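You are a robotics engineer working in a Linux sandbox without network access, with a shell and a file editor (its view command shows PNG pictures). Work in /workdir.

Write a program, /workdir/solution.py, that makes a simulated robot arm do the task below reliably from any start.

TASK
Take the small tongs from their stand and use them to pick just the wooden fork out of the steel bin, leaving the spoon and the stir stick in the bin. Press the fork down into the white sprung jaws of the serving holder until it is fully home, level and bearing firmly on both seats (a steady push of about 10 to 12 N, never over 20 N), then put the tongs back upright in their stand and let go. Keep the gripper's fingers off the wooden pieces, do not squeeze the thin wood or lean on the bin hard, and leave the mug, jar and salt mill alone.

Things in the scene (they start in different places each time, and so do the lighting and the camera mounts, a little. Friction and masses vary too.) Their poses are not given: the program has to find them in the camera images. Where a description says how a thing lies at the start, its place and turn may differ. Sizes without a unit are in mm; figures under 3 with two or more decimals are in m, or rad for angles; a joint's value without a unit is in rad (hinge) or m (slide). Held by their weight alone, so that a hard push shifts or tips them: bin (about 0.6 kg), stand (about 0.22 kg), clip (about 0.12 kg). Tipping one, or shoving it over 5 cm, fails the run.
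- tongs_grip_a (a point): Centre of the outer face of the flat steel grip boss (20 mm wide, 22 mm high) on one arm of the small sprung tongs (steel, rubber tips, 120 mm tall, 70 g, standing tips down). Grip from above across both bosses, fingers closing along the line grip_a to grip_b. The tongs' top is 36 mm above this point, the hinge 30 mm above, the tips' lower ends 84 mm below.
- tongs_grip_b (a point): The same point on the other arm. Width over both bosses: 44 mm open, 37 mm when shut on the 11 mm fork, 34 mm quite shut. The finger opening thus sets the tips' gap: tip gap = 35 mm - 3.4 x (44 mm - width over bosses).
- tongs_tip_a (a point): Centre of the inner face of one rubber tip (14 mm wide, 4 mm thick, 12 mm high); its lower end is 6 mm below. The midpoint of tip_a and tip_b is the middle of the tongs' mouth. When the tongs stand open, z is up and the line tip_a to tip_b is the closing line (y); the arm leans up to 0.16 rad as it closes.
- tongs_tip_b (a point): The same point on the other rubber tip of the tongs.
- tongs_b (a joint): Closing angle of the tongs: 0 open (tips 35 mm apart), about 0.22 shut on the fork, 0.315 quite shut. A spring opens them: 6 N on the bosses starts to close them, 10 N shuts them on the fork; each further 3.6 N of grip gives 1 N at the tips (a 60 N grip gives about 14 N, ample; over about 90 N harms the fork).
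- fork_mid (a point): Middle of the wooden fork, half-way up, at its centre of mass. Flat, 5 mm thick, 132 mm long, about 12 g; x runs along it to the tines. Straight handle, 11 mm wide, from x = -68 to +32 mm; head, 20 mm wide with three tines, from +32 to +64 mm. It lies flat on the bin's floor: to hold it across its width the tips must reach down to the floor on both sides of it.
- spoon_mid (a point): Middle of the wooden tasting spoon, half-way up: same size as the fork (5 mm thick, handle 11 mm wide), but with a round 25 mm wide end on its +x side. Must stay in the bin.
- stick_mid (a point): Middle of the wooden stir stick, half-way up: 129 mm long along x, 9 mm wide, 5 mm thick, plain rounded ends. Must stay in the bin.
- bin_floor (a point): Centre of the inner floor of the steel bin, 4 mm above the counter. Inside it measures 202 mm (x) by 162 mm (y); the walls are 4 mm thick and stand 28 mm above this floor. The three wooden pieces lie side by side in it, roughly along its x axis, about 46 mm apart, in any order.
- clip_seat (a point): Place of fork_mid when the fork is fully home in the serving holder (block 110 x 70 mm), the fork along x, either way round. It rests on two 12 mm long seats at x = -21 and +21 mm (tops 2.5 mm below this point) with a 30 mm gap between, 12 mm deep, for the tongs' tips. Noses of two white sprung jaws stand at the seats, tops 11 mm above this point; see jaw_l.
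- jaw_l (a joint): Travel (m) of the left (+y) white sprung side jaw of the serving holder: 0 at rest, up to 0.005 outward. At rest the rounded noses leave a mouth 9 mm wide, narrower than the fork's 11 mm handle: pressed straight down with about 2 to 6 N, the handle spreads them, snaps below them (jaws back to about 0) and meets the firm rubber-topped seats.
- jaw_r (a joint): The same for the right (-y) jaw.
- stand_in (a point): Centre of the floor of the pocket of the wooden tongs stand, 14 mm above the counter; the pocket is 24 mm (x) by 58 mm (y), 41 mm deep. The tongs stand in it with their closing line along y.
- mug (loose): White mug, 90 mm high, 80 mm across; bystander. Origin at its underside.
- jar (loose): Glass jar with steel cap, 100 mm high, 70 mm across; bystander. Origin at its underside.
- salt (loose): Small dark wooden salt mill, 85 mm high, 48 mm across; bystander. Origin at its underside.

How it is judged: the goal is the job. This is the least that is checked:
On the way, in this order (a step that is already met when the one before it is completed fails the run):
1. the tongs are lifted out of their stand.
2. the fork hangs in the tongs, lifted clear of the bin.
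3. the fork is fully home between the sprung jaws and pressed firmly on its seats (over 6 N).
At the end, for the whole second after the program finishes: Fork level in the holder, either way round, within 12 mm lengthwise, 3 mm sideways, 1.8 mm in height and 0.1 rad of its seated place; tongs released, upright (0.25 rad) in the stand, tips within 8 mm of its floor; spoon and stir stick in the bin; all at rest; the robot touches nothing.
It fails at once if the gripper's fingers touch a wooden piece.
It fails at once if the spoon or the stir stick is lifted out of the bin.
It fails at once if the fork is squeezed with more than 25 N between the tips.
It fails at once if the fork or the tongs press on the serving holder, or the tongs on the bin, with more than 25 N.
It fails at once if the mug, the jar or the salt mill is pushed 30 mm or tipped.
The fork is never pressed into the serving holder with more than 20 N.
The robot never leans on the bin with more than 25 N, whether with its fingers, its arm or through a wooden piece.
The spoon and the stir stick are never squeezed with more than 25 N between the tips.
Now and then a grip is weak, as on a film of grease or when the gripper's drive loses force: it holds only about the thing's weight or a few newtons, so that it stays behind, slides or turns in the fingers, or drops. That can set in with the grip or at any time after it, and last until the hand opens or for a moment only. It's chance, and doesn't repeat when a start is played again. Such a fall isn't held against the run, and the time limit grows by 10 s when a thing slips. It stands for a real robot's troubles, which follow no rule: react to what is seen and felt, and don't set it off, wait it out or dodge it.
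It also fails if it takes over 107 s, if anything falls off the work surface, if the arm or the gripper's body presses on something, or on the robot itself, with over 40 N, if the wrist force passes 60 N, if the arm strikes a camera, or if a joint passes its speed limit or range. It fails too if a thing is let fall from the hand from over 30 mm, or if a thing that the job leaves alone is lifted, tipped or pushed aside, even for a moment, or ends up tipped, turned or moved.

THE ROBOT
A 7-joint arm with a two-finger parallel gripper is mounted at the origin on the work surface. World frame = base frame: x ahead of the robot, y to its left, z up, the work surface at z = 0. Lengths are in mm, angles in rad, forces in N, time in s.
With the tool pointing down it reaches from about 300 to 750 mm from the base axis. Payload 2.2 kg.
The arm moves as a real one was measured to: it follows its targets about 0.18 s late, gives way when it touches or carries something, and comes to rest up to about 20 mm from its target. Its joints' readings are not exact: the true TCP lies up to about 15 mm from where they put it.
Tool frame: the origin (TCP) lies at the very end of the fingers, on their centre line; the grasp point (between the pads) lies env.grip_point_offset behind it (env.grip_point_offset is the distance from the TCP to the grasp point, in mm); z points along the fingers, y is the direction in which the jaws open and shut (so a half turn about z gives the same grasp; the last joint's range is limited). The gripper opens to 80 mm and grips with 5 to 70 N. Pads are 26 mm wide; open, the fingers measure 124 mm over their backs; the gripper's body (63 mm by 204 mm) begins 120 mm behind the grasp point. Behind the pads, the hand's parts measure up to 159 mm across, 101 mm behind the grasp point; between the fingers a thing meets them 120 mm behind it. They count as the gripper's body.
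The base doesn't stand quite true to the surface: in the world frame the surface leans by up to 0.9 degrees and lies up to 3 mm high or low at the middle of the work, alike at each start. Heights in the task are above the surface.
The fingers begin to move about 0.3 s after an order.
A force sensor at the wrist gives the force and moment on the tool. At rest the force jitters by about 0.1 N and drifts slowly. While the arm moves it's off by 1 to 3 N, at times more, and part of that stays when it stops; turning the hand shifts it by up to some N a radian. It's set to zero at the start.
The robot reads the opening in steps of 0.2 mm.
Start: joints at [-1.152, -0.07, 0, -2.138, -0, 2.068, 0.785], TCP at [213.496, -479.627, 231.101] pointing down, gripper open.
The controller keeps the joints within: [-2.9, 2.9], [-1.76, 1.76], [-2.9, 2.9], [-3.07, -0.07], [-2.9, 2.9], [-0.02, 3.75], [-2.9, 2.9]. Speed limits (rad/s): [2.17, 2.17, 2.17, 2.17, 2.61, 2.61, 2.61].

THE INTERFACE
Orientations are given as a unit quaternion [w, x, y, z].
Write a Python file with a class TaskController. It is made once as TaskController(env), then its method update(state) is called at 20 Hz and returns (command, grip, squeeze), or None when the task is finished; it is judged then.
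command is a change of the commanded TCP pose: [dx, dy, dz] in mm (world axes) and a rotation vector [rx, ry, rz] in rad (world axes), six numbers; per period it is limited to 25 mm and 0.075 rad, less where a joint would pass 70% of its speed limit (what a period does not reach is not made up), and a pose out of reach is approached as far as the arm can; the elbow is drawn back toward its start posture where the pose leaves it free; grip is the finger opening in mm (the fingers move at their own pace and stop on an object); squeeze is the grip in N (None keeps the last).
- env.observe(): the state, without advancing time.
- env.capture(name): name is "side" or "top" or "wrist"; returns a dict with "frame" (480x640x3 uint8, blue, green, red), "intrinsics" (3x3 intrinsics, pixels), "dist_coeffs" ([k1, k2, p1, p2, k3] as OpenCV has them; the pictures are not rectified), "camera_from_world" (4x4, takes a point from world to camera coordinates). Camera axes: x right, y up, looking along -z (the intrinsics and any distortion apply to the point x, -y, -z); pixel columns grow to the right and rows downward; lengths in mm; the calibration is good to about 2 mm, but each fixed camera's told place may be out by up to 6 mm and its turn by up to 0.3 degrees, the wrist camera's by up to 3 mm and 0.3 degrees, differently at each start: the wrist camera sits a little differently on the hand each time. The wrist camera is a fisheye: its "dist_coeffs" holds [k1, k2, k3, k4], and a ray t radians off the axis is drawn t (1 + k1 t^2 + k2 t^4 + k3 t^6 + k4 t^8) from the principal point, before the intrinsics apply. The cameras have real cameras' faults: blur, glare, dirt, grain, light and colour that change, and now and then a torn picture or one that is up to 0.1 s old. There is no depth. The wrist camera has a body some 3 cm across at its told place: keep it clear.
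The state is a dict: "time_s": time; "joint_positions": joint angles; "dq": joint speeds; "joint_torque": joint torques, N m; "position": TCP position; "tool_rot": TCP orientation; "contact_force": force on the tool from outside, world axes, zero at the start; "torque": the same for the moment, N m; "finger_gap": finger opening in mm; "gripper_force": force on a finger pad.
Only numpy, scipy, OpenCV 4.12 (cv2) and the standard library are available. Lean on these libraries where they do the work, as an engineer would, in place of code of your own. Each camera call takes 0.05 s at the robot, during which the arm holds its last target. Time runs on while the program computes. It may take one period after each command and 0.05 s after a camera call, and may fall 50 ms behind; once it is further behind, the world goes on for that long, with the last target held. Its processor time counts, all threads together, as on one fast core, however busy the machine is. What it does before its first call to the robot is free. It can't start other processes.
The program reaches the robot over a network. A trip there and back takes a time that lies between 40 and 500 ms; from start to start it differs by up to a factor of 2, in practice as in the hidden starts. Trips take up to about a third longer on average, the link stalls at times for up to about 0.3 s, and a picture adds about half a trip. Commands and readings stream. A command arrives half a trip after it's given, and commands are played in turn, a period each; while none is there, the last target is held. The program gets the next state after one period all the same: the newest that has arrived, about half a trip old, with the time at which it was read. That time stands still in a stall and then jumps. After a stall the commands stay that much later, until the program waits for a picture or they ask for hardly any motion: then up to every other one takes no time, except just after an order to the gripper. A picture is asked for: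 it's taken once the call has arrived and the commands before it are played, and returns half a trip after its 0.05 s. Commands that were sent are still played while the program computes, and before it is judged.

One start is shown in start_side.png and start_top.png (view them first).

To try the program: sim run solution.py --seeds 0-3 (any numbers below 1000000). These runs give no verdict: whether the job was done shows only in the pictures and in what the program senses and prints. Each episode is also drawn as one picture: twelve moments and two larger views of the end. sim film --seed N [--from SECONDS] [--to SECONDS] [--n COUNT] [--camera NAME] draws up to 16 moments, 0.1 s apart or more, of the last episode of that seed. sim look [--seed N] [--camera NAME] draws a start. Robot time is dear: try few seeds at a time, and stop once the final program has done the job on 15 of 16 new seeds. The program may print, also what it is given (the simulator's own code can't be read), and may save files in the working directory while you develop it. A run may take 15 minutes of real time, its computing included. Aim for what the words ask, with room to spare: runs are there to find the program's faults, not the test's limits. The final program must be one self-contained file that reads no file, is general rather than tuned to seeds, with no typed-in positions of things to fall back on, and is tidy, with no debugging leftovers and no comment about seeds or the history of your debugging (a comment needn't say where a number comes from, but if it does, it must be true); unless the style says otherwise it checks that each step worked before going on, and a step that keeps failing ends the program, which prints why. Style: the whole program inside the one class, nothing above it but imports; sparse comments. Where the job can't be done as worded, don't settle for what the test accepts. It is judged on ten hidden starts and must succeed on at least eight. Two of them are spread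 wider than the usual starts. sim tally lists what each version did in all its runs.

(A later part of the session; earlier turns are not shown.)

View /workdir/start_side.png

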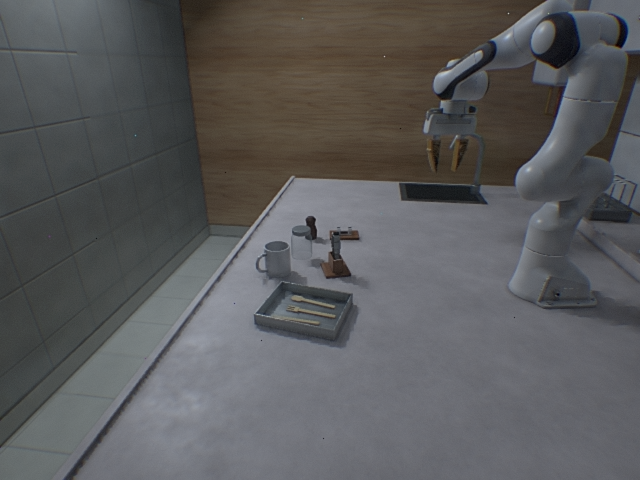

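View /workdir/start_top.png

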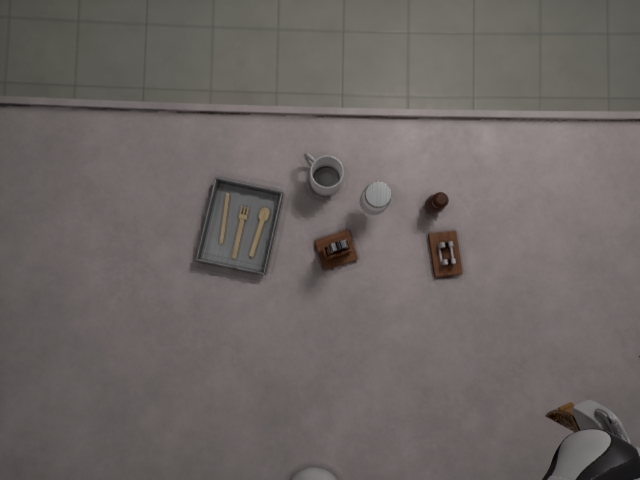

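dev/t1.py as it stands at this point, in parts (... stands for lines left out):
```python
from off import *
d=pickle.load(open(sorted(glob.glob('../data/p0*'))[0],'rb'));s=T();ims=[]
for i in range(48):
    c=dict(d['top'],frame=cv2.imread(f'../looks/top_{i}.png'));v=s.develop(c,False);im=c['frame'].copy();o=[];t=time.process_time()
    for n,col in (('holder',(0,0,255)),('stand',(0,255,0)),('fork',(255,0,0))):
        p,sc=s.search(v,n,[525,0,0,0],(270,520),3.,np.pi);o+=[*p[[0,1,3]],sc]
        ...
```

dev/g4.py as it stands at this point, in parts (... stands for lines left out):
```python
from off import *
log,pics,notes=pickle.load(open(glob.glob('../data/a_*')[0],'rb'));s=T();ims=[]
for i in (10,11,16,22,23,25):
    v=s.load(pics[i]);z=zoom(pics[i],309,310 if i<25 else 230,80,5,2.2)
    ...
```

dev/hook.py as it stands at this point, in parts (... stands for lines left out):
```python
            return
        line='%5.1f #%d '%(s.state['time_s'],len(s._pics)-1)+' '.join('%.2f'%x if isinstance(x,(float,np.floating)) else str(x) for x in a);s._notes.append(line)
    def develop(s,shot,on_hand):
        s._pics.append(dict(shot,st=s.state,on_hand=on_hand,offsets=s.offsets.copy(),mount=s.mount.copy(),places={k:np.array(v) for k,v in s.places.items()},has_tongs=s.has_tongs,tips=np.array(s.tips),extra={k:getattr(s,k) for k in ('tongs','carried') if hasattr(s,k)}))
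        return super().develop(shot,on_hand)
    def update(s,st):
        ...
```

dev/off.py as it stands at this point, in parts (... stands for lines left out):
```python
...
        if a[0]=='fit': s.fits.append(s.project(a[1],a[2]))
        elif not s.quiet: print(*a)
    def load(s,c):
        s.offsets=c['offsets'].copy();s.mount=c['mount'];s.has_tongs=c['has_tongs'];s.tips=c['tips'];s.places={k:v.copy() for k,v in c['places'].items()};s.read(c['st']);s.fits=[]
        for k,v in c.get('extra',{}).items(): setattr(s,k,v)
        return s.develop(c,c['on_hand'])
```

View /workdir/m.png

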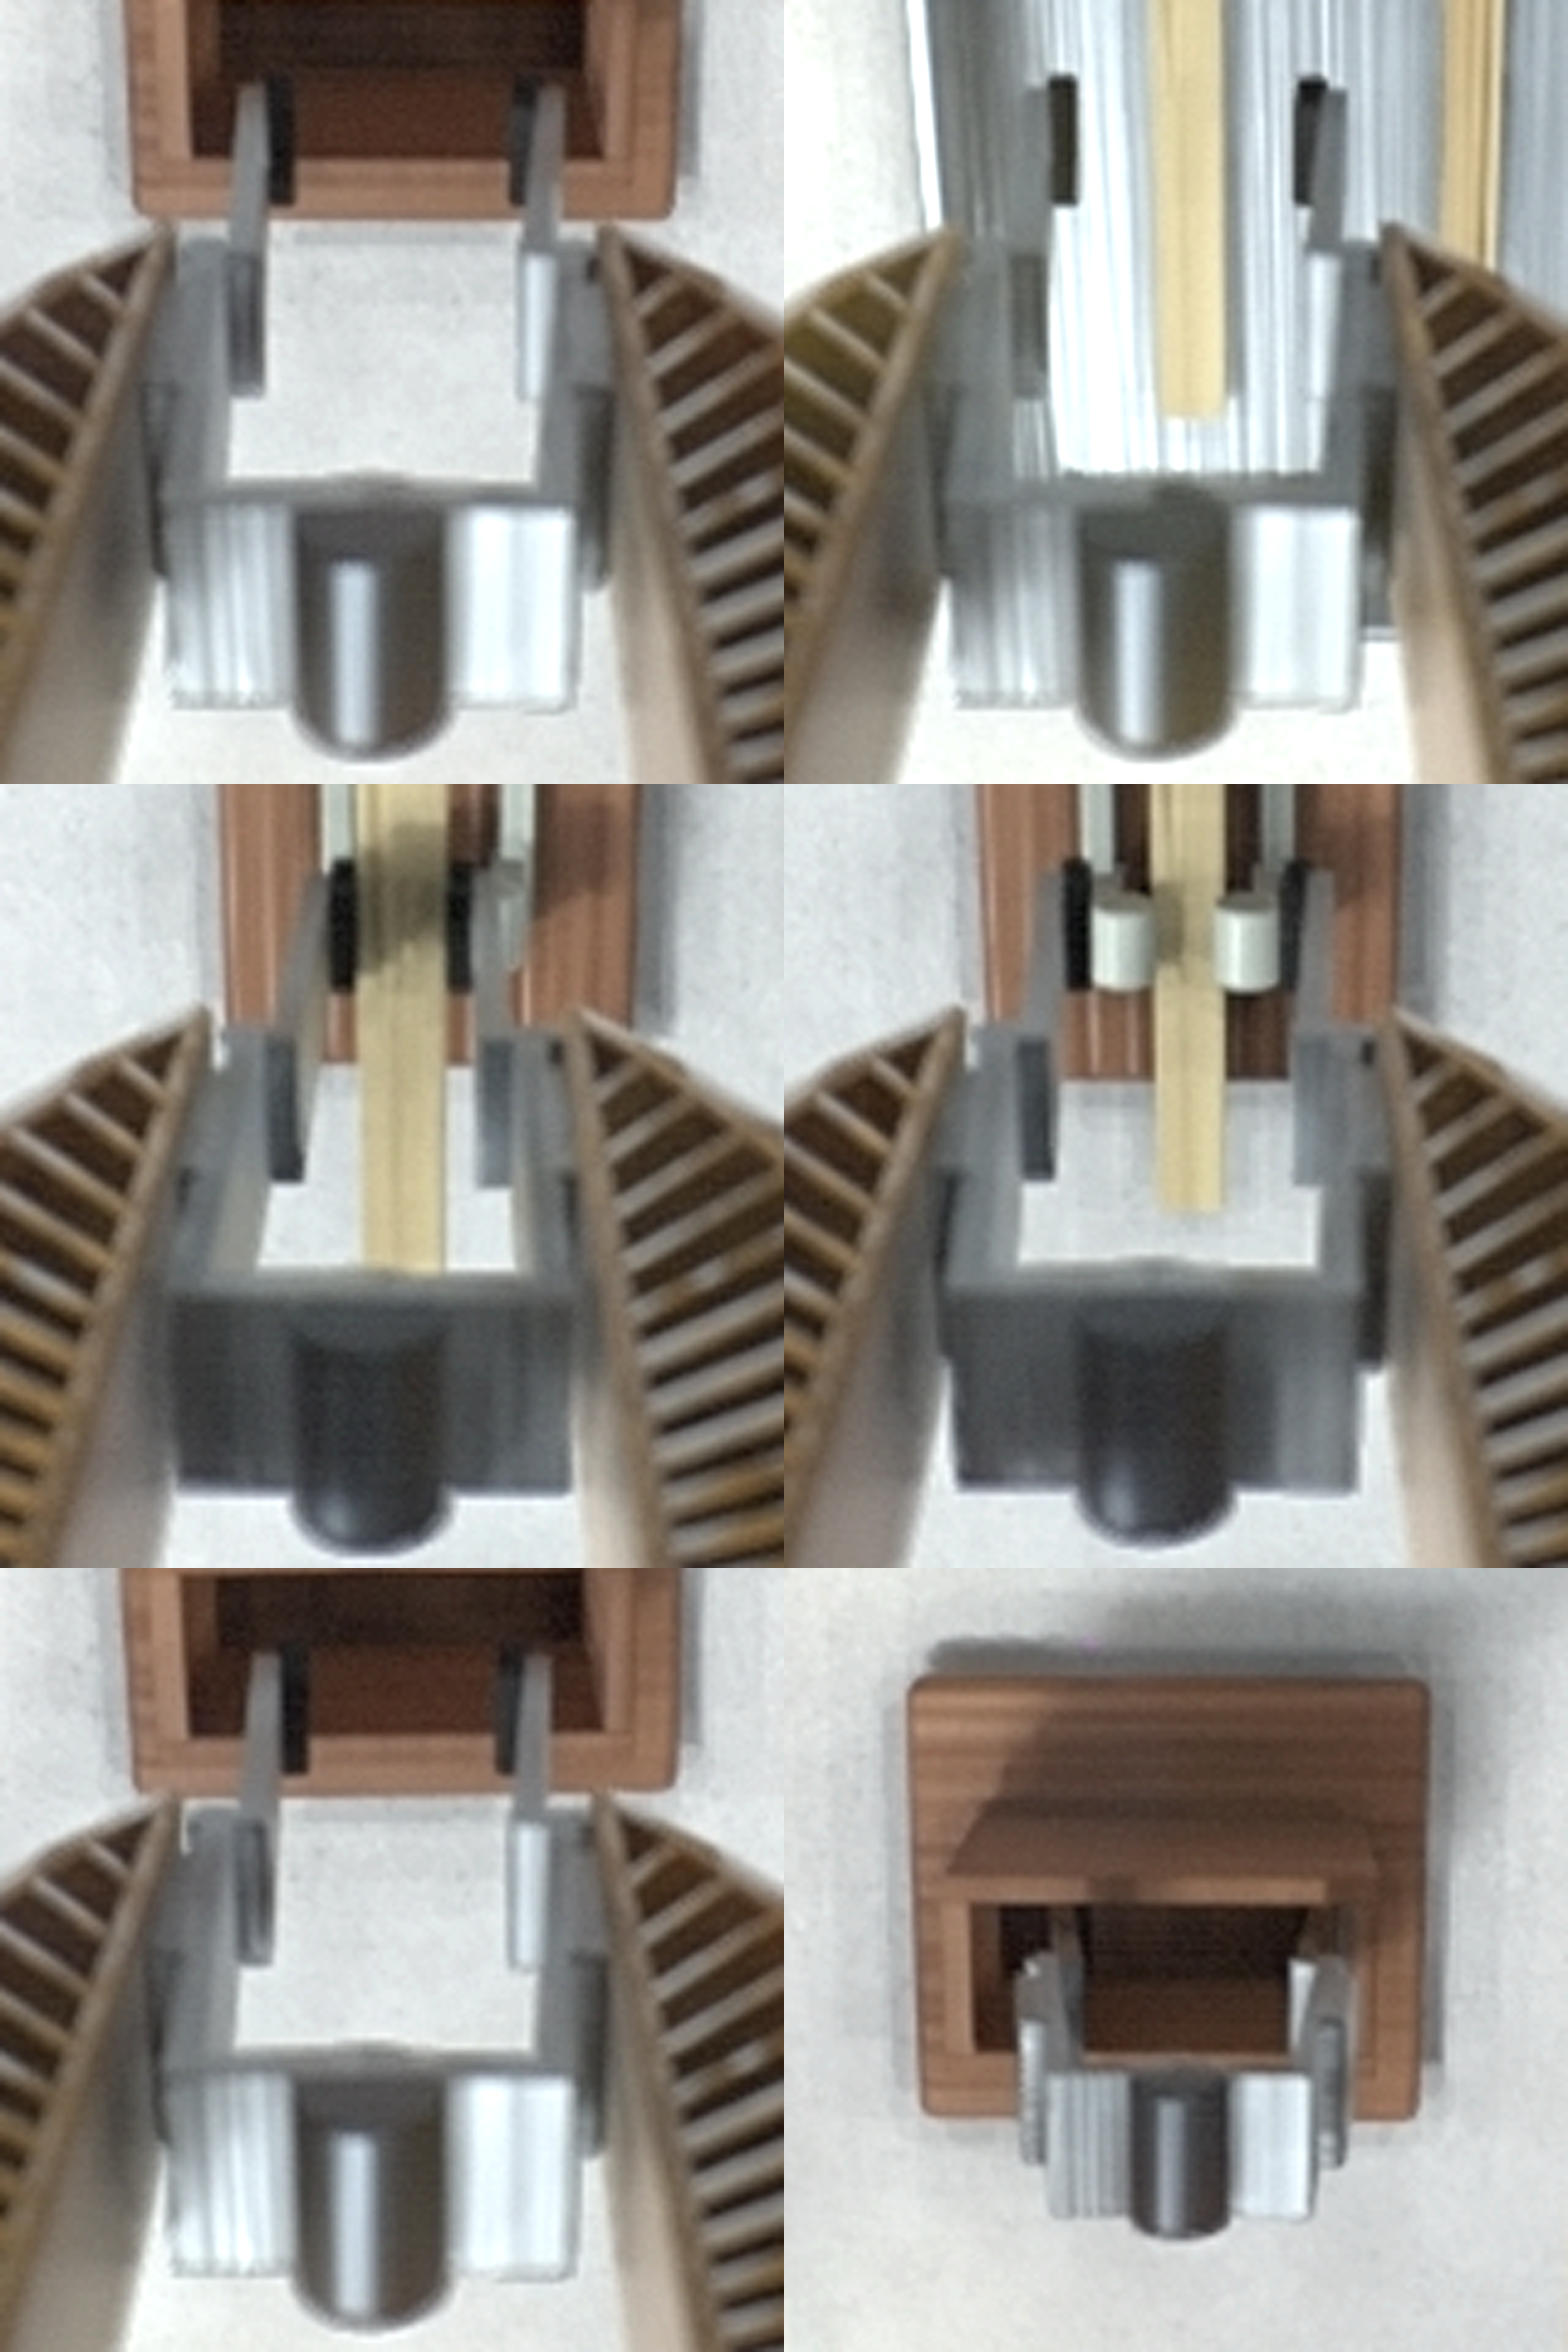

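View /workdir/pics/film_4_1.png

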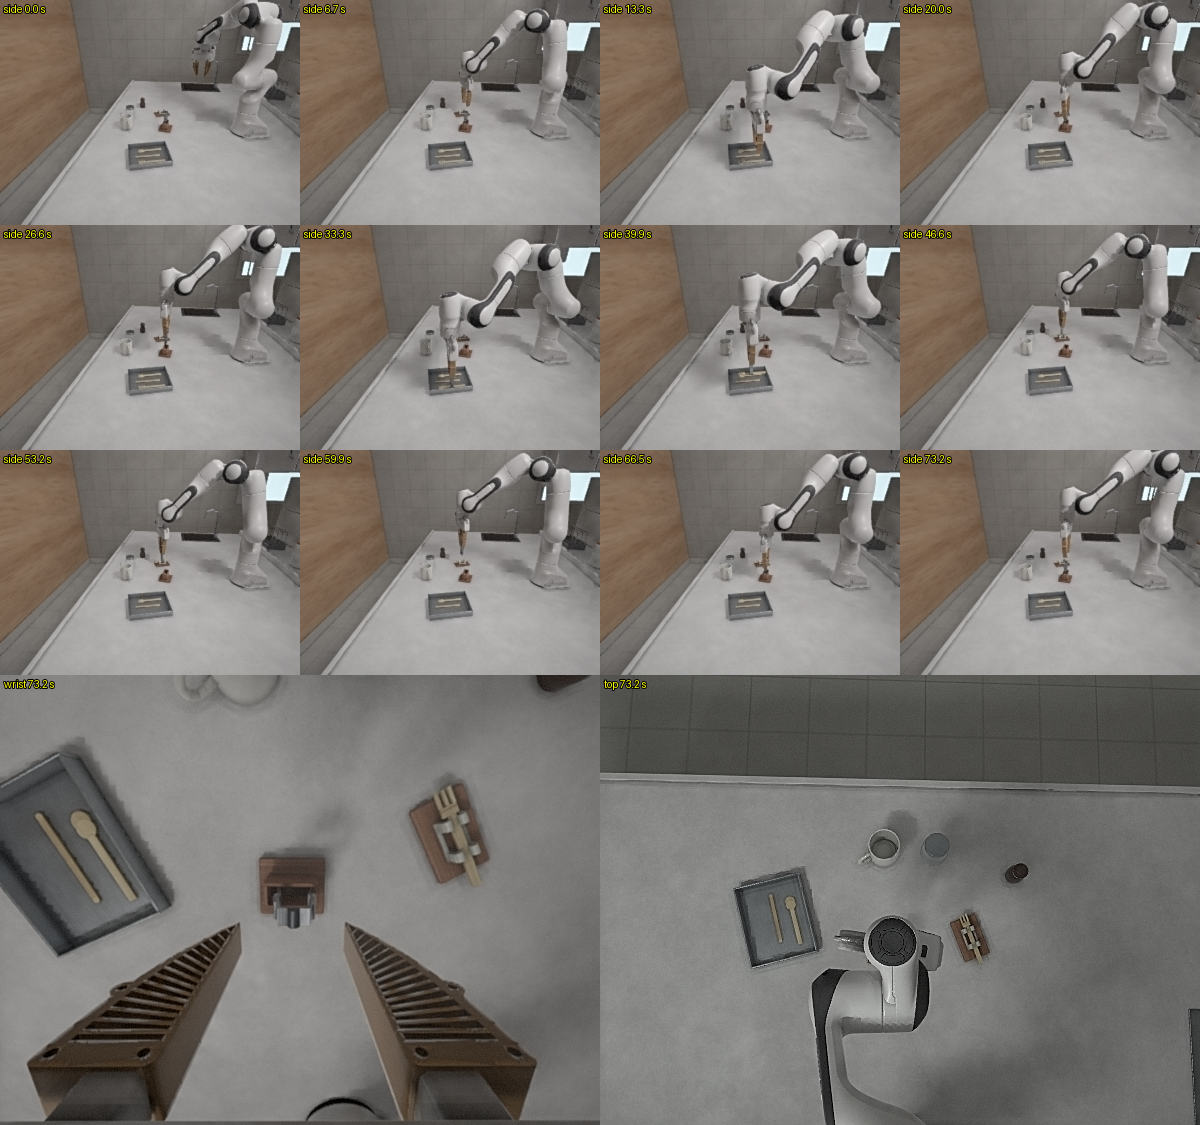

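```bash
cd /workdir; cp solution.py dev/v1.py; python3 - <<'E'
src=open('solution.py').read()
def cut(a,b):
    i=src.index(a);j=src.index(b,i) if b else len(src);return i,j
def rep(a,b,new):
    global src
    i,j=cut(a,b);src=src[:i]+new+src[j:]

rep('    class Failure','    DT =','''    class Failure(Exception):
        """The job cannot go on."""

    class Setback(Exception):
        """A step went wrong and can be made good."""

''')
rep('    SEAT = ','    def note','''    SEAT, POCKET_FLOOR, POCKET_RIM = 22.0, 14.0, 55.0
    BOSS_TO_TIPS = 84.0
    OPEN, HOLD, LET_GO, SHUT = 80.0, 41.0, 39.8, 28.0
    SQUEEZE, PRESS = 60.0, 11.0
    CLEAR = 78.0  # height at which the tips pass over the stand and the bin

    def __init__(self, env):
        self.env = env
        self.plan = self.run()
        self.state = None
        self.grip = self.OPEN
        self.offsets = np.zeros(7)  # true joint angles less their readings
        self.mount = np.zeros(3)  # shift of the wrist camera on the hand
        self.sightings = []
        self.places = {}
        self.bias = np.zeros(6)
        self.push = 0.0
        self.touching = False
        self.tare = np.zeros(3)
        self.forces = deque(maxlen=6)
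        self.tongs = None  # in the hand: x, y, z from the grasp point, roll, pitch
        self.fork = None  # in the tongs: position in the tool frame, and yaw from the hand's
        self.seated = False

    def update(self, state):
        first = self.state is None
        self.read(state)
        if first:
            self.ref = self.sent = self.pose
            self.trail = deque([self.pose] * (self.LAG + 1), maxlen=self.LAG + 1)
        try:
            next(self.plan)
        except StopIteration:
            return None
        return self.servo(), self.grip, self.SQUEEZE

''')
rep('    def run(self)','    # ---- Motion','''    def run(self):
        try:
            self.calibrate_mount()
            yield from self.survey()
            for _ in range(5):
                try:
                    yield from self.do_job()
                    print("Done.")
                    return
                except self.Setback as reason:
                    print(f"{self.state['time_s']:.1f} s: {reason}")
                    self.note("SETBACK", reason)
                    yield from self.recover()
            raise self.Failure("too many setbacks")
        except self.Failure as reason:
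            print("Stopped:", reason)
            self.note("FAIL", reason)

    def do_job(self):
        if not self.seated:
            if self.tongs is None:
                yield from self.take_tongs()
            yield from self.pick_fork()
            yield from self.seat_fork()
        yield from self.return_tongs()

    def recover(self):
        self.picture()
        yield from self.wait(0.5)
        yield from self.rise(self.pose[0][2] + 30, 60)
        yield from self.wait(1)
        self.picture()
        raise self.Failure("no recovery")

    def survey(self):
        """Rough places from the top camera; for the fork, any of the wooden pieces will do."""
        view = self.picture("top")
        for name in ("holder", "stand", "fork"):
            place, score = next(self.search(view, name, [525, 0, 0, 0], (270, 520), 3.0, np.pi))
            self.note("top", name, place, score)
            self.places[name] = place
            self.cover(view, self.placed(np.array(list(product((-40, 40), (-25, 25), [0]))), place))
        yield

    def take_tongs(self):
        height = self.POCKET_FLOOR + self.BOSS_TO_TIPS - self.env.grip_point_offset
        yield from self.find("stand", 180, 50, speed=350)
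        yield from self.hover("stand", 150, tolerance=None)
        yield from self.hover("stand", 105, tolerance=3)
        view = yield from self.locate("stand")
        self.note("standing", *self.standing_tongs(view))
        yield from self.hover("stand", height, tolerance=1.2)
        yield from self.order(self.HOLD)
        if self.state["gripper_force"] < 2:
            raise self.Setback("the fingers missed the tongs")
        self.tongs = np.zeros(5)
        yield from self.rise(self.ref[0][2] + self.CLEAR - self.POCKET_FLOOR, 90)
        yield from self.settle(10)
        self.check_tongs(self.picture())

    def pick_fork(self):
        view = yield from self.find("fork", self.CLEAR, 130)
        self.check_tongs(view)
        yield from self.hover("fork", 45, tolerance=None)
        yield from self.hover("fork", 15, tolerance=2.5)
        self.check_tongs((yield from self.locate("fork")))
        yield from self.hover("fork", 9, tolerance=1.5)
        height = yield from self.touch("fork", 0)
        self.note("floor", height)
        if height is None or height > 3.5:
            raise self.Setback("the tips did not reach the floor beside the fork")
        self.grip = self.SHUT
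        yield from self.bear(1.5, 1.3)
        self.note("shut", self.state["finger_gap"], self.state["gripper_force"], self.mouth())
        if not 6 < self.mouth() < 16:
            raise self.Setback("the tongs did not shut on the fork")
        self.carry(self.places["fork"])
        yield from self.rise(self.pose[0][2] + self.CLEAR, 110)
        yield from self.settle(10)
        self.check_fork(self.picture())

    def seat_fork(self):
        view = yield from self.find("holder", self.CLEAR, 50)
        self.check_fork(view)
        yield from self.hover("holder", self.SEAT + 22, tolerance=2)
        self.check_fork((yield from self.locate("holder")))
        yield from self.hover("holder", self.SEAT + 15, tolerance=1)
        height = yield from self.touch("holder", self.SEAT, slow=15)
        self.note("noses", height)
        if height is None:
            raise self.Setback("the fork met nothing in the holder")
        yield from self.press()
        self.note("seat", self.height("holder"))
        self.picture()
        yield from self.unload()
        yield from self.order(self.LET_GO)
        self.fork = None
        yield from self.rise(self.pose[0][2] + self.CLEAR - self.SEAT, 90)
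        yield from self.settle(10)
        view = self.picture()
        self.check_tongs(view)
        self.check_seated(view)

    def press(self):
        """Pushes the fork through the jaws and holds it steadily on its seats."""
        steady = 0
        for _ in range(round(8 / self.DT)):
            height, force = self.height("holder"), self.force[2]
            if height < self.SEAT - 6:
                raise self.Setback("the grip gave way under the push")
            rate = np.clip(1.4 * (self.PRESS - force), -30, 4 if height > self.SEAT + 3 else 9)
            self.push = min(self.push + rate * self.DT, 20)
            steady = steady + 1 if abs(force - self.PRESS) < 1 else 0
            if steady * self.DT >= 1:
                if height > self.SEAT + 4:
                    raise self.Setback("the fork does not pass the jaws")
                return
            yield
        raise self.Setback("the push did not come to bear")

    def return_tongs(self):
        yield from self.hover("stand", self.CLEAR, tolerance=3)
        self.check_tongs((yield from self.locate("stand")))
        yield from self.hover("stand", self.POCKET_RIM + 10, tolerance=2)
        height = yield from self.touch("stand", self.POCKET_FLOOR)
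        self.note("pocket", height)
        if height is None or height > self.POCKET_FLOOR + 7:
            raise self.Setback("the tongs did not reach the floor of the stand")
        yield from self.unload()
        self.tongs = None
        yield from self.order(self.OPEN)
        yield from self.rise(self.places["stand"][2] + 165, 150)
        yield from self.settle(10)
        view = yield from self.locate("stand")
        self.note("standing", *self.standing_tongs(view))

    # ---- What the hand holds ----

    def mouth(self):
        """Gap between the tongs' tips; the pads give a little under load."""
        width = self.state["finger_gap"] + 0.5 + 0.038 * self.state["gripper_force"]
        return float(np.clip(35 - 3.4 * (44 - width), 0, 35))

    def tongs_frame(self, tongs):
        """Origin between the bosses and axes of the held tongs, in the tool frame."""
        return tongs[:3] - [0, 0, self.env.grip_point_offset], Rotation.from_rotvec([*tongs[3:], 0])

    def work_frame(self):
        """What is being steered, in the tool frame: the TCP, the tips' ends or the fork."""
        if self.tongs is None:
            return np.zeros(3), Rotation.identity()
        origin, turn = self.tongs_frame(self.tongs)
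        tips = origin + turn.apply([0, 0, self.BOSS_TO_TIPS])
        if self.fork is None:
            return tips, Rotation.from_rotvec([0, self.tongs[4], 0])
        x, y, z, yaw = self.fork
        along = (x + 2 * tips[0]) / 3
        return np.array([along, y - np.tan(yaw) * (along - x), z]), Rotation.from_euler("z", -self.half_turn(yaw))

    def height(self, name):
        return (self.pose[0] + self.pose[1].apply(self.work_frame()[0]))[2] - self.places[name][2]

    def heading(self):
        x, y, _ = self.pose[1].apply([1, 0, 0])
        return np.arctan2(y, x)

    @staticmethod
    def half_turn(yaw):
        return (yaw + np.pi / 2) % np.pi - np.pi / 2

    def carry(self, place):
        self.fork = np.r_[self.pose[1].inv().apply(place[:3] - self.pose[0]), place[3] - self.heading()]

    def carried_place(self):
        return np.r_[self.pose[0] + self.pose[1].apply(self.fork[:3]), self.fork[3] + self.heading()]

    def check_tongs(self, view):
        tongs, share = self.held_tongs(view)
        self.note("tongs", tongs[:3], tongs[3:] * 57.3, share)

    def check_fork(self, view):
        self.check_tongs(view)
        place, share = self.refine(view, "fork", self.carried_place(), 0.3)
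        if share < 0.4:
            raise self.Setback("the fork is not where it was gripped")
        self.carry(place)
        self.note("carried", self.fork[:3], self.fork[3] * 57.3, share)

    def check_seated(self, view):
        holder, share = self.refine(view, "holder", self.places["holder"])
        best = max((self.refine(view, "fork", holder + [0, 0, self.SEAT, turn]) for turn in (0, np.pi)),
                   key=lambda result: result[1])
        self.note("seated", self.placed(best[0][:3] - holder[:3], [0, 0, 0, -holder[3]]), best[0][3] - holder[3], best[1], share)
        self.seated = True

''')
rep('    def settle','    # ---- Vision','''    def settle(self, tolerance):
        yield from self.wait(0.4)
        for _ in range(50):
            error = self.between(self.pose, self.ref)
            speed = np.linalg.norm(self.J[:3] @ self.state["dq"])
            if (np.linalg.norm(error[:3] * [1, 1, 0.5]) < tolerance
                    and np.linalg.norm(error[3:]) < 0.01 * tolerance and speed < 8):
                return
            yield

    def hover(self, name, height, aside=(0, 0), speed=250, tolerance=2.0):
        """Brings the work frame level above a thing, aside of it in the thing's own axes."""
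        x, y, z, yaw = self.places[name]
        yaw = self.half_turn(yaw)
        offset, twist = self.work_frame()
        turn = Rotation.from_euler("xz", [np.pi, yaw]) * twist.inv()
        yield from self.move((self.placed(np.r_[aside, height], [x, y, z, yaw]) - turn.apply(offset), turn), speed)
        if tolerance:
            yield from self.settle(tolerance)

    def rise(self, z, speed=250):
        self.touching, self.push = False, 0.0
        yield from self.move((np.r_[self.ref[0][:2], z], self.ref[1]), speed)

    def order(self, opening):
        self.grip = opening
        yield from self.wait(0.6)
        for _ in range(30):
            if abs(self.state["finger_gap"] - opening) < 1:
                break
            yield
        yield from self.wait(0.15)

    def touch(self, name, expected, slow=7):
        """Goes down until something is felt, slowly near the expected height; returns the height."""
        self.tare = np.mean(self.forces, axis=0)
        self.touching = True
        left = self.height(name) + self.ref[0][2] - self.pose[0][2] - expected
        while left > -11:
            step, threshold = (1.5, 3.0) if left > slow else (0.4, 1.5)
            left -= step
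            self.ref = self.ref[0] - step * self.UP, self.ref[1]
            yield
            if self.force[2] > threshold + (1.5 if slow - 3 < left <= slow else 0):
                self.ref = np.r_[self.ref[0][:2], self.pose[0][2]], self.ref[1]
                self.trail.extend([self.ref] * self.LAG)
                self.push = 1.5
                return self.height(name)
        return None

    def bear(self, force, seconds):
        for _ in range(round(seconds / self.DT)):
            self.push += 1.2 * self.DT * np.clip(force - self.force[2], -10, 5)
            yield

    def unload(self):
        self.ref = np.r_[self.ref[0][:2], self.pose[0][2]], self.ref[1]
        while self.push > 0:
            self.push = max(self.push - 1.2, 0)
            yield

''')
rep('            half = self.state["finger_gap"] / 2\n','    @staticmethod\n    def matrix','''            half = self.state["finger_gap"] / 2
            self.cover_pair(view, self.pose, [(14, half - 1, 1), (14, half + 3, 1), (14, half + 26, -45),
                                              (14, half + 32, -100), (14, half - 1, -100)])
        view.past_fingers = view.clear.copy()
        if on_hand and self.tongs is not None:
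            origin, turn = self.tongs_frame(self.tongs)
            frame, tip = (self.pose[0] + self.pose[1].apply(origin), self.pose[1] * turn), self.mouth() / 2
            self.cover_pair(view, frame, [(7, tip + 0.5, 84), (7, tip + 6, 84), (10, half, 0), (10, half - 8, 0)])
            self.cover_pair(view, frame, [(11, 0, -36), (11, 18, -33), (11, 18, -26), (11, 0, -24)])
        return view

''')
src=src.replace('''            brown=r - b,''','''            red=r - g, brown=r - b,''').replace('image = view.yellow if name == "fork" else view.brown\n        centre','image = view.yellow if name == "fork" else view.red\n        centre')
rep('    @staticmethod\n    def edge_points','    @staticmethod\n    def edge_points','''    def cover_pair(self, view, frame, corners):
        """Masks a part given by its front corners, and its mirror image."""
        for side in (-1, 1):
            points = np.vstack([np.multiply(corners, [face, side, 1]) for face in (-1, 1)])
            self.cover(view, frame[0] + frame[1].apply(points))

''')
rep('    def search','    def outline','''    def search(self, view, name, guess, reach, pitch, swing):
        """Template search about a guess; yields places and their correlation, the best first."""
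        radius = int(78 / pitch)
        image = view.yellow if name == "fork" else view.red
        centre = np.array(guess[:3]) + (5 if name == "fork" else 10) * self.UP
        plane, xs, ys = self.overhead(view, image, centre, np.add(reach, radius * pitch), pitch)
        count = int(min(swing, np.pi / 2) / 0.09)
        yaws = guess[3] + 0.09 * np.arange(-count, count + 1)
        if name == "fork":
            yaws = np.r_[yaws, yaws + np.pi]
        scores = []
        for yaw in yaws:
            paint, mask = self.template(name, yaw, pitch, radius)
            kernel, area = mask * (paint - paint[mask > 0].mean()), mask.sum()
            match, total, power = (cv2.matchTemplate(a, b, cv2.TM_CCORR)
                                   for a, b in ((plane, kernel), (plane, mask), (plane * plane, mask)))
            scores.append(match / np.sqrt(np.maximum(power - total ** 2 / area, 0) + 2e-5 * area)
                          / np.linalg.norm(kernel))
        best, which = np.max(scores, axis=0), np.argmax(scores, axis=0)
        for _ in range(4):
            _, score, _, (i, j) = cv2.minMaxLoc(best)
            yaw = yaws[which[j, i]]
            yield np.array([xs[i + radius], ys[j + radius], guess[2], yaw]), score
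            cv2.ellipse(best, ((i, j), (160 / pitch, 28 / pitch), np.degrees(yaw)), -1, -1)

    def fork_likeness(self, view, place):
        """By how much the head at a place looks more like the fork's than the others'."""
        x, y = np.meshgrid(np.arange(22, 71), np.arange(-16, 17))
        pixels = self.project(view, self.placed(np.dstack([x, y, np.full(x.shape, 4)]), place))
        patch = self.sample(view.yellow, pixels).ravel()
        fork, spoon, stick = (np.corrcoef(patch, self.template(name, 0, 1, 70)[0][y + 70, x + 70].ravel())[0, 1]
                              for name in ("fork", "spoon", "stick"))
        self.note("head", place, np.array([fork, spoon, stick]))
        return fork - max(spoon, stick, 0.5)

''')
rep('    def refine',None,'''    def refine(self, view, name, guess, depth=4.0):
        edges = self.outline(view, name, guess)
        view = SimpleNamespace(**{**vars(view), "clear": view.clear.copy()})
        if name == "stand":
            column = [(0, 0, 0)] + list(product((-17, 17), (-34, 34), [self.POCKET_RIM]))
            if self.tongs is None:
                column += list(product((-12, 12), (-24, 24), [135]))
            self.cover(view, self.placed(np.array(column, float), guess))
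        elif name == "holder" and self.fork is not None:
            self.cover(view, self.placed(np.array(list(product((-69, 65), (-10, 10), (0, 5)))), self.carried_place()))
        image = view.yellow if name == "fork" else view.brown
        return self.fit(view, image, lambda x: self.placed(edges, x), guess, guess,
                        np.array([10, 10, depth, 0.2]), (8, 4, 2))

    def tongs_edges(self, tips):
        """Edges of the tongs' dark parts seen from the front, in their own frame (z to the tips)."""
        arc = [(-10, 6 * np.sin(a), -30 - 6 * np.cos(a)) for a in np.linspace(0, np.pi / 2, 3)]
        right = [(arc[0], arc[1]), (arc[1], arc[2]), ((-10, 6, -30), (6, 6, -31)), ((9, 13, -28), (9, 0, -28))]
        if tips:
            y = self.mouth() / 2
            right += [((7, y + 4.5, 84), (7, y - 0.5, 84)), ((7, y, 84), (-7, y, 78)),
                      ((-7, y - 0.5, 72), (-7, y + 4, 72))] * 2
        right = np.array(right)
        return self.edge_points(np.vstack([right, right[:, ::-1] * [1, -1, 1]]), 3.0)

    def held_tongs(self, view):
        view = SimpleNamespace(**{**vars(view), "clear": np.ones_like(view.clear)})
        edges, turn, image = self.tongs_edges(True), self.pose[1].as_matrix(), -np.sqrt(view.light)

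        def model(tongs):
            origin, lean = self.tongs_frame(tongs)
            return (edges @ lean.as_matrix().T + origin) @ turn.T + self.pose[0]

        starts = np.array([(0, 0, z, 0, pitch) for z in np.arange(-20, 25, 2.0) for pitch in np.arange(-0.3, 0.31, 0.02)])
        start = self.best_start(view, image, model, starts)
        return self.fit(view, image, model, start, start, np.array([0.5, 1, 5, 0.02, 0.1]), (4, 2))

    def standing_tongs(self, view):
        """How far the top of the tongs is from the stand's middle, in the stand's axes."""
        view = SimpleNamespace(**{**vars(view), "clear": view.past_fingers})
        edges, image = self.tongs_edges(False) * [1, -1, -1], -np.sqrt(view.light)
        place = np.r_[self.places["stand"][:3], self.half_turn(self.places["stand"][3])]

        def model(shift):
            return self.placed(edges + np.r_[shift, self.POCKET_FLOOR + self.BOSS_TO_TIPS], place)

        start = self.best_start(view, image, model, np.array(list(product(np.arange(-25, 26.0), np.arange(-12, 13.0)))))
        return self.fit(view, image, model, start, start, np.array([5.0, 5.0]), (3, 2))

    def identify(self, view, name, guess, reach, swing):
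        """The place of a thing anywhere within reach of a guess, or None."""
        found = []
        for place, score in self.search(view, name, guess, (reach, reach), 2.0, swing):
            self.note("search", name, place, score)
            if score < 0.35:
                break
            for turn in (0, np.pi) if name == "fork" else (0,):
                fitted, share = self.refine(view, name, place + [0, 0, 0, turn])
                self.note("share", share)
                if share > 0.55 and name != "fork":
                    return fitted
                if share > 0.55:
                    found.append((self.fork_likeness(view, fitted), fitted))
                    if found[-1][0] > 0.15:
                        return fitted
        likeness, place = max(found, key=lambda item: item[0], default=(0, None))
        return place if likeness > 0.04 else None

    def find(self, name, height, reach, speed=250):
        """Looks for a roughly known thing, from several sides if the lens or the light is poor."""
        for aside in ((-40, 0), (-70, 35), (-70, -35), (-10, 0)):
            yield from self.hover(name, height, aside, speed, tolerance=15)
            view = self.picture()
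            place = self.identify(view, name, self.places[name], reach, 0.3)
            if place is not None:
                self.record(name, view, place)
                return view
        raise self.Failure(f"cannot find the {name}")

    def locate(self, name):
        """Brings a thing's place up to date from where the hand is; returns the view."""
        for _ in range(2):
            view = self.picture()
            place, share = self.refine(view, name, self.places[name])
            self.note("locate", name, place, share, place - self.places[name])
            if share > 0.5:
                self.record(name, view, place)
                break
            yield
        return view

    def record(self, name, view, place):
        """Adds a sighting, and solves anew for the joints' offsets from all sightings."""
        axes, origins = self.kinematics(self.state["joint_positions"])
        lever = np.cross(axes, place[:3] - origins).T
        ray = place[:3] - np.linalg.inv(view.T)[:3, 3]
        ray /= np.linalg.norm(ray)
        weight = np.eye(3) / 0.5 - np.outer(ray, ray) * (1 / 0.5 - 1 / 3.0)
        self.sightings.append((name, place[:3] - lever @ self.offsets, lever, weight))
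        names = sorted({sighting[0] for sighting in self.sightings})
        size = 7 + 3 * len(names)
        rows, values = [np.eye(7, size) / 0.012, np.eye(size)[9::3] / 8], [np.zeros(7 + len(names))]
        for seen, point, arm, trust in self.sightings:
            row = np.eye(3, size, 7 + 3 * names.index(seen))
            row[:, :7] = -arm
            rows.append(trust @ row)
            values.append(trust @ point)
        solution = np.linalg.lstsq(np.vstack(rows), np.hstack(values), rcond=None)[0]

        change, self.offsets = solution[:7] - self.offsets, solution[:7]
        twist, before = self.J @ change, self.matrix(self.pose)
        self.pose, self.ref = self.shifted(self.pose, twist), self.shifted(self.ref, twist)
        self.trail.extend([self.shifted(pose, twist) for pose in self.trail])
        view.T = view.T @ before @ np.linalg.inv(self.matrix(self.pose))
        for seen, point in zip(names, solution[7:].reshape(-1, 3)):
            self.places[seen][:3] = point
        # Height from all sightings, but the line of sight from the newest.
        point = place[:3] + lever @ change
        self.places[name] = np.r_[point + ray * (self.places[name][2] - point[2]) / ray[2], place[3] + twist[5]]
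        self.note("offsets", self.offsets * 1000, self.places[name])
''')
open('solution.py','w').write(src)
E
sed -i "s/has_tongs=s.has_tongs,tips=np.array(s.tips),//; s/('tongs','carried')/('tongs','fork')/" dev/hook.py
sed -i "s/s.has_tongs=c\['has_tongs'\];s.tips=c\['tips'\];//" dev/off.py
cd dev; cat > t1.py <<'E'
from off import *
d=pickle.load(open(sorted(glob.glob('../data/p0*'))[0],'rb'));s=T();s.quiet=True
for i in range(48):
    c=dict(d['top'],frame=cv2.imread(f'../looks/top_{i}.png'));v=s.develop(c,False);o=[]
    for n in ('holder','stand','fork'):
        p,sc=next(s.search(v,n,[525,0,0,0],(270,520),3.,np.pi));o+=[*p[[0,1,3]],sc]
        s.cover(v,s.placed(np.array([(a,b,0) for a in(-40,40) for b in (-25,25)]),p))
    if min(o[3::4])<.8 or max(abs(o[2]),abs(o[6]))>.5:print(i,np.array(o))
log,pics,notes=pickle.load(open(glob.glob('../data/a_*')[0],'rb'));s.quiet=False;ims=[]
for i in (6,7,8,10,11,12,13,15,16,17,19,22,23,25):
    s.tongs=np.zeros(5) if 8<i<25 else None;v=s.load(pics[i]);t=time.process_time()
    if i==6: s.places['stand']=np.array([493.04,12.22,-2.85,-0.18])
    r=s.held_tongs(v) if 8<i<25 else s.standing_tongs(v);print(i,r,s.mouth(),time.process_time()-t)
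    U=s.fits[-1];c=U.mean(0).round();z=zoom(pics[i],*c,80,3,2.2)
    for q in U: cv2.circle(z,np.int32((q-c+80.5)*3),2,(0,0,255),-1)
    ims.append(z)
mont(ims,4)
E
python3 t1.py
```

View /workdir/m.png

```text
7 [ 570.   -325.      0.      0.88  576.   -130.     -0.27    0.8   621.     74.      2.87    0.88]
9 [ 606.   -280.      0.36    0.87  582.   -106.     -0.18    0.77  633.     83.      0.27    0.81]
11 [ 576.   -271.     -0.27    0.83  609.    -94.     -0.18    0.65  600.     92.     -0.36    0.86]
13 [ 480.   -301.     -0.27    0.89  525.   -106.      0.18    0.88  561.    203.     -0.18    0.72]
17 [ 501.   -322.     -0.09    0.68  477.   -142.     -0.27    0.83  522.     53.     -0.09    0.88]
22 [ 504.   -205.      0.09    0.74  453.     20.     -0.18    0.81  486.    206.      0.18    0.89]
25 [ 645.   -280.     -0.09    0.88  642.   -100.      0.      0.75  624.    107.      0.      0.87]
39 [ 585.   -292.     -0.27    0.9   591.    -91.      0.27    0.66  603.    179.      3.05    0.82]
6 (array([ 8.45, -0.34]), np.float64(0.5769230769230769)) 35.0 0.03294941299999721
7 (array([-1.87,  0.1 ]), np.float64(0.8076923076923077)) 35.0 0.04756224799999842
8 (array([-0.85, -0.01]), np.float64(0.7307692307692307)) 35.0 0.048181298999999456
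10 (array([ 0.12,  0.27, -0.72, -0.  ,  0.01]), np.float64(0.6290322580645161)) 27.97668796174743 0.08041006999999922
11 (array([-0., -0., -0.,  0.,  0.]), np.float64(0.6290322580645161)) 27.976793820576294 0.08201303300000262
12 (array([-0.,  0., -0., -0.,  0.]), np.float64(0.5645161290322581)) 27.976598120401345 0.07541444900000016
13 (array([-0.4 ,  0.22, -0.62, -0.  , -0.01]), np.float64(0.6935483870967742)) 27.953476074728076 0.0947601270000007
15 (array([-0.07,  0.63, -3.71,  0.  ,  0.01]), np.float64(0.6451612903225806)) 11.227197689723983 0.09469338600000299
16 (array([ 0.11,  1.4 ,  9.17, -0.  , -0.06]), np.float64(0.7096774193548387)) 11.227191914033906 0.0931912460000035
17 (array([ 0.3 , -0.07, -2.82, -0.  ,  0.01]), np.float64(0.5645161290322581)) 11.227208201479929 0.09249640700000583
19 (array([-0.03,  0.09, -1.83, -0.  ,  0.06]), np.float64(0.6774193548387096)) 11.227201501679424 0.0930257850000018
22 (array([ 0.37,  0.51, -1.8 , -0.  ,  0.  ]), np.float64(0.5967741935483871)) 23.990552716650537 0.10411441200000127
23 (array([ 0.28, -0.45, -1.93, -0.  ,  0.01]), np.float64(0.5645161290322581)) 23.991430730146902 0.08662455400000368
25 (array([-1.14, -0.59]), np.float64(0.7307692307692307)) 35.0 0.08031328200000587
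```

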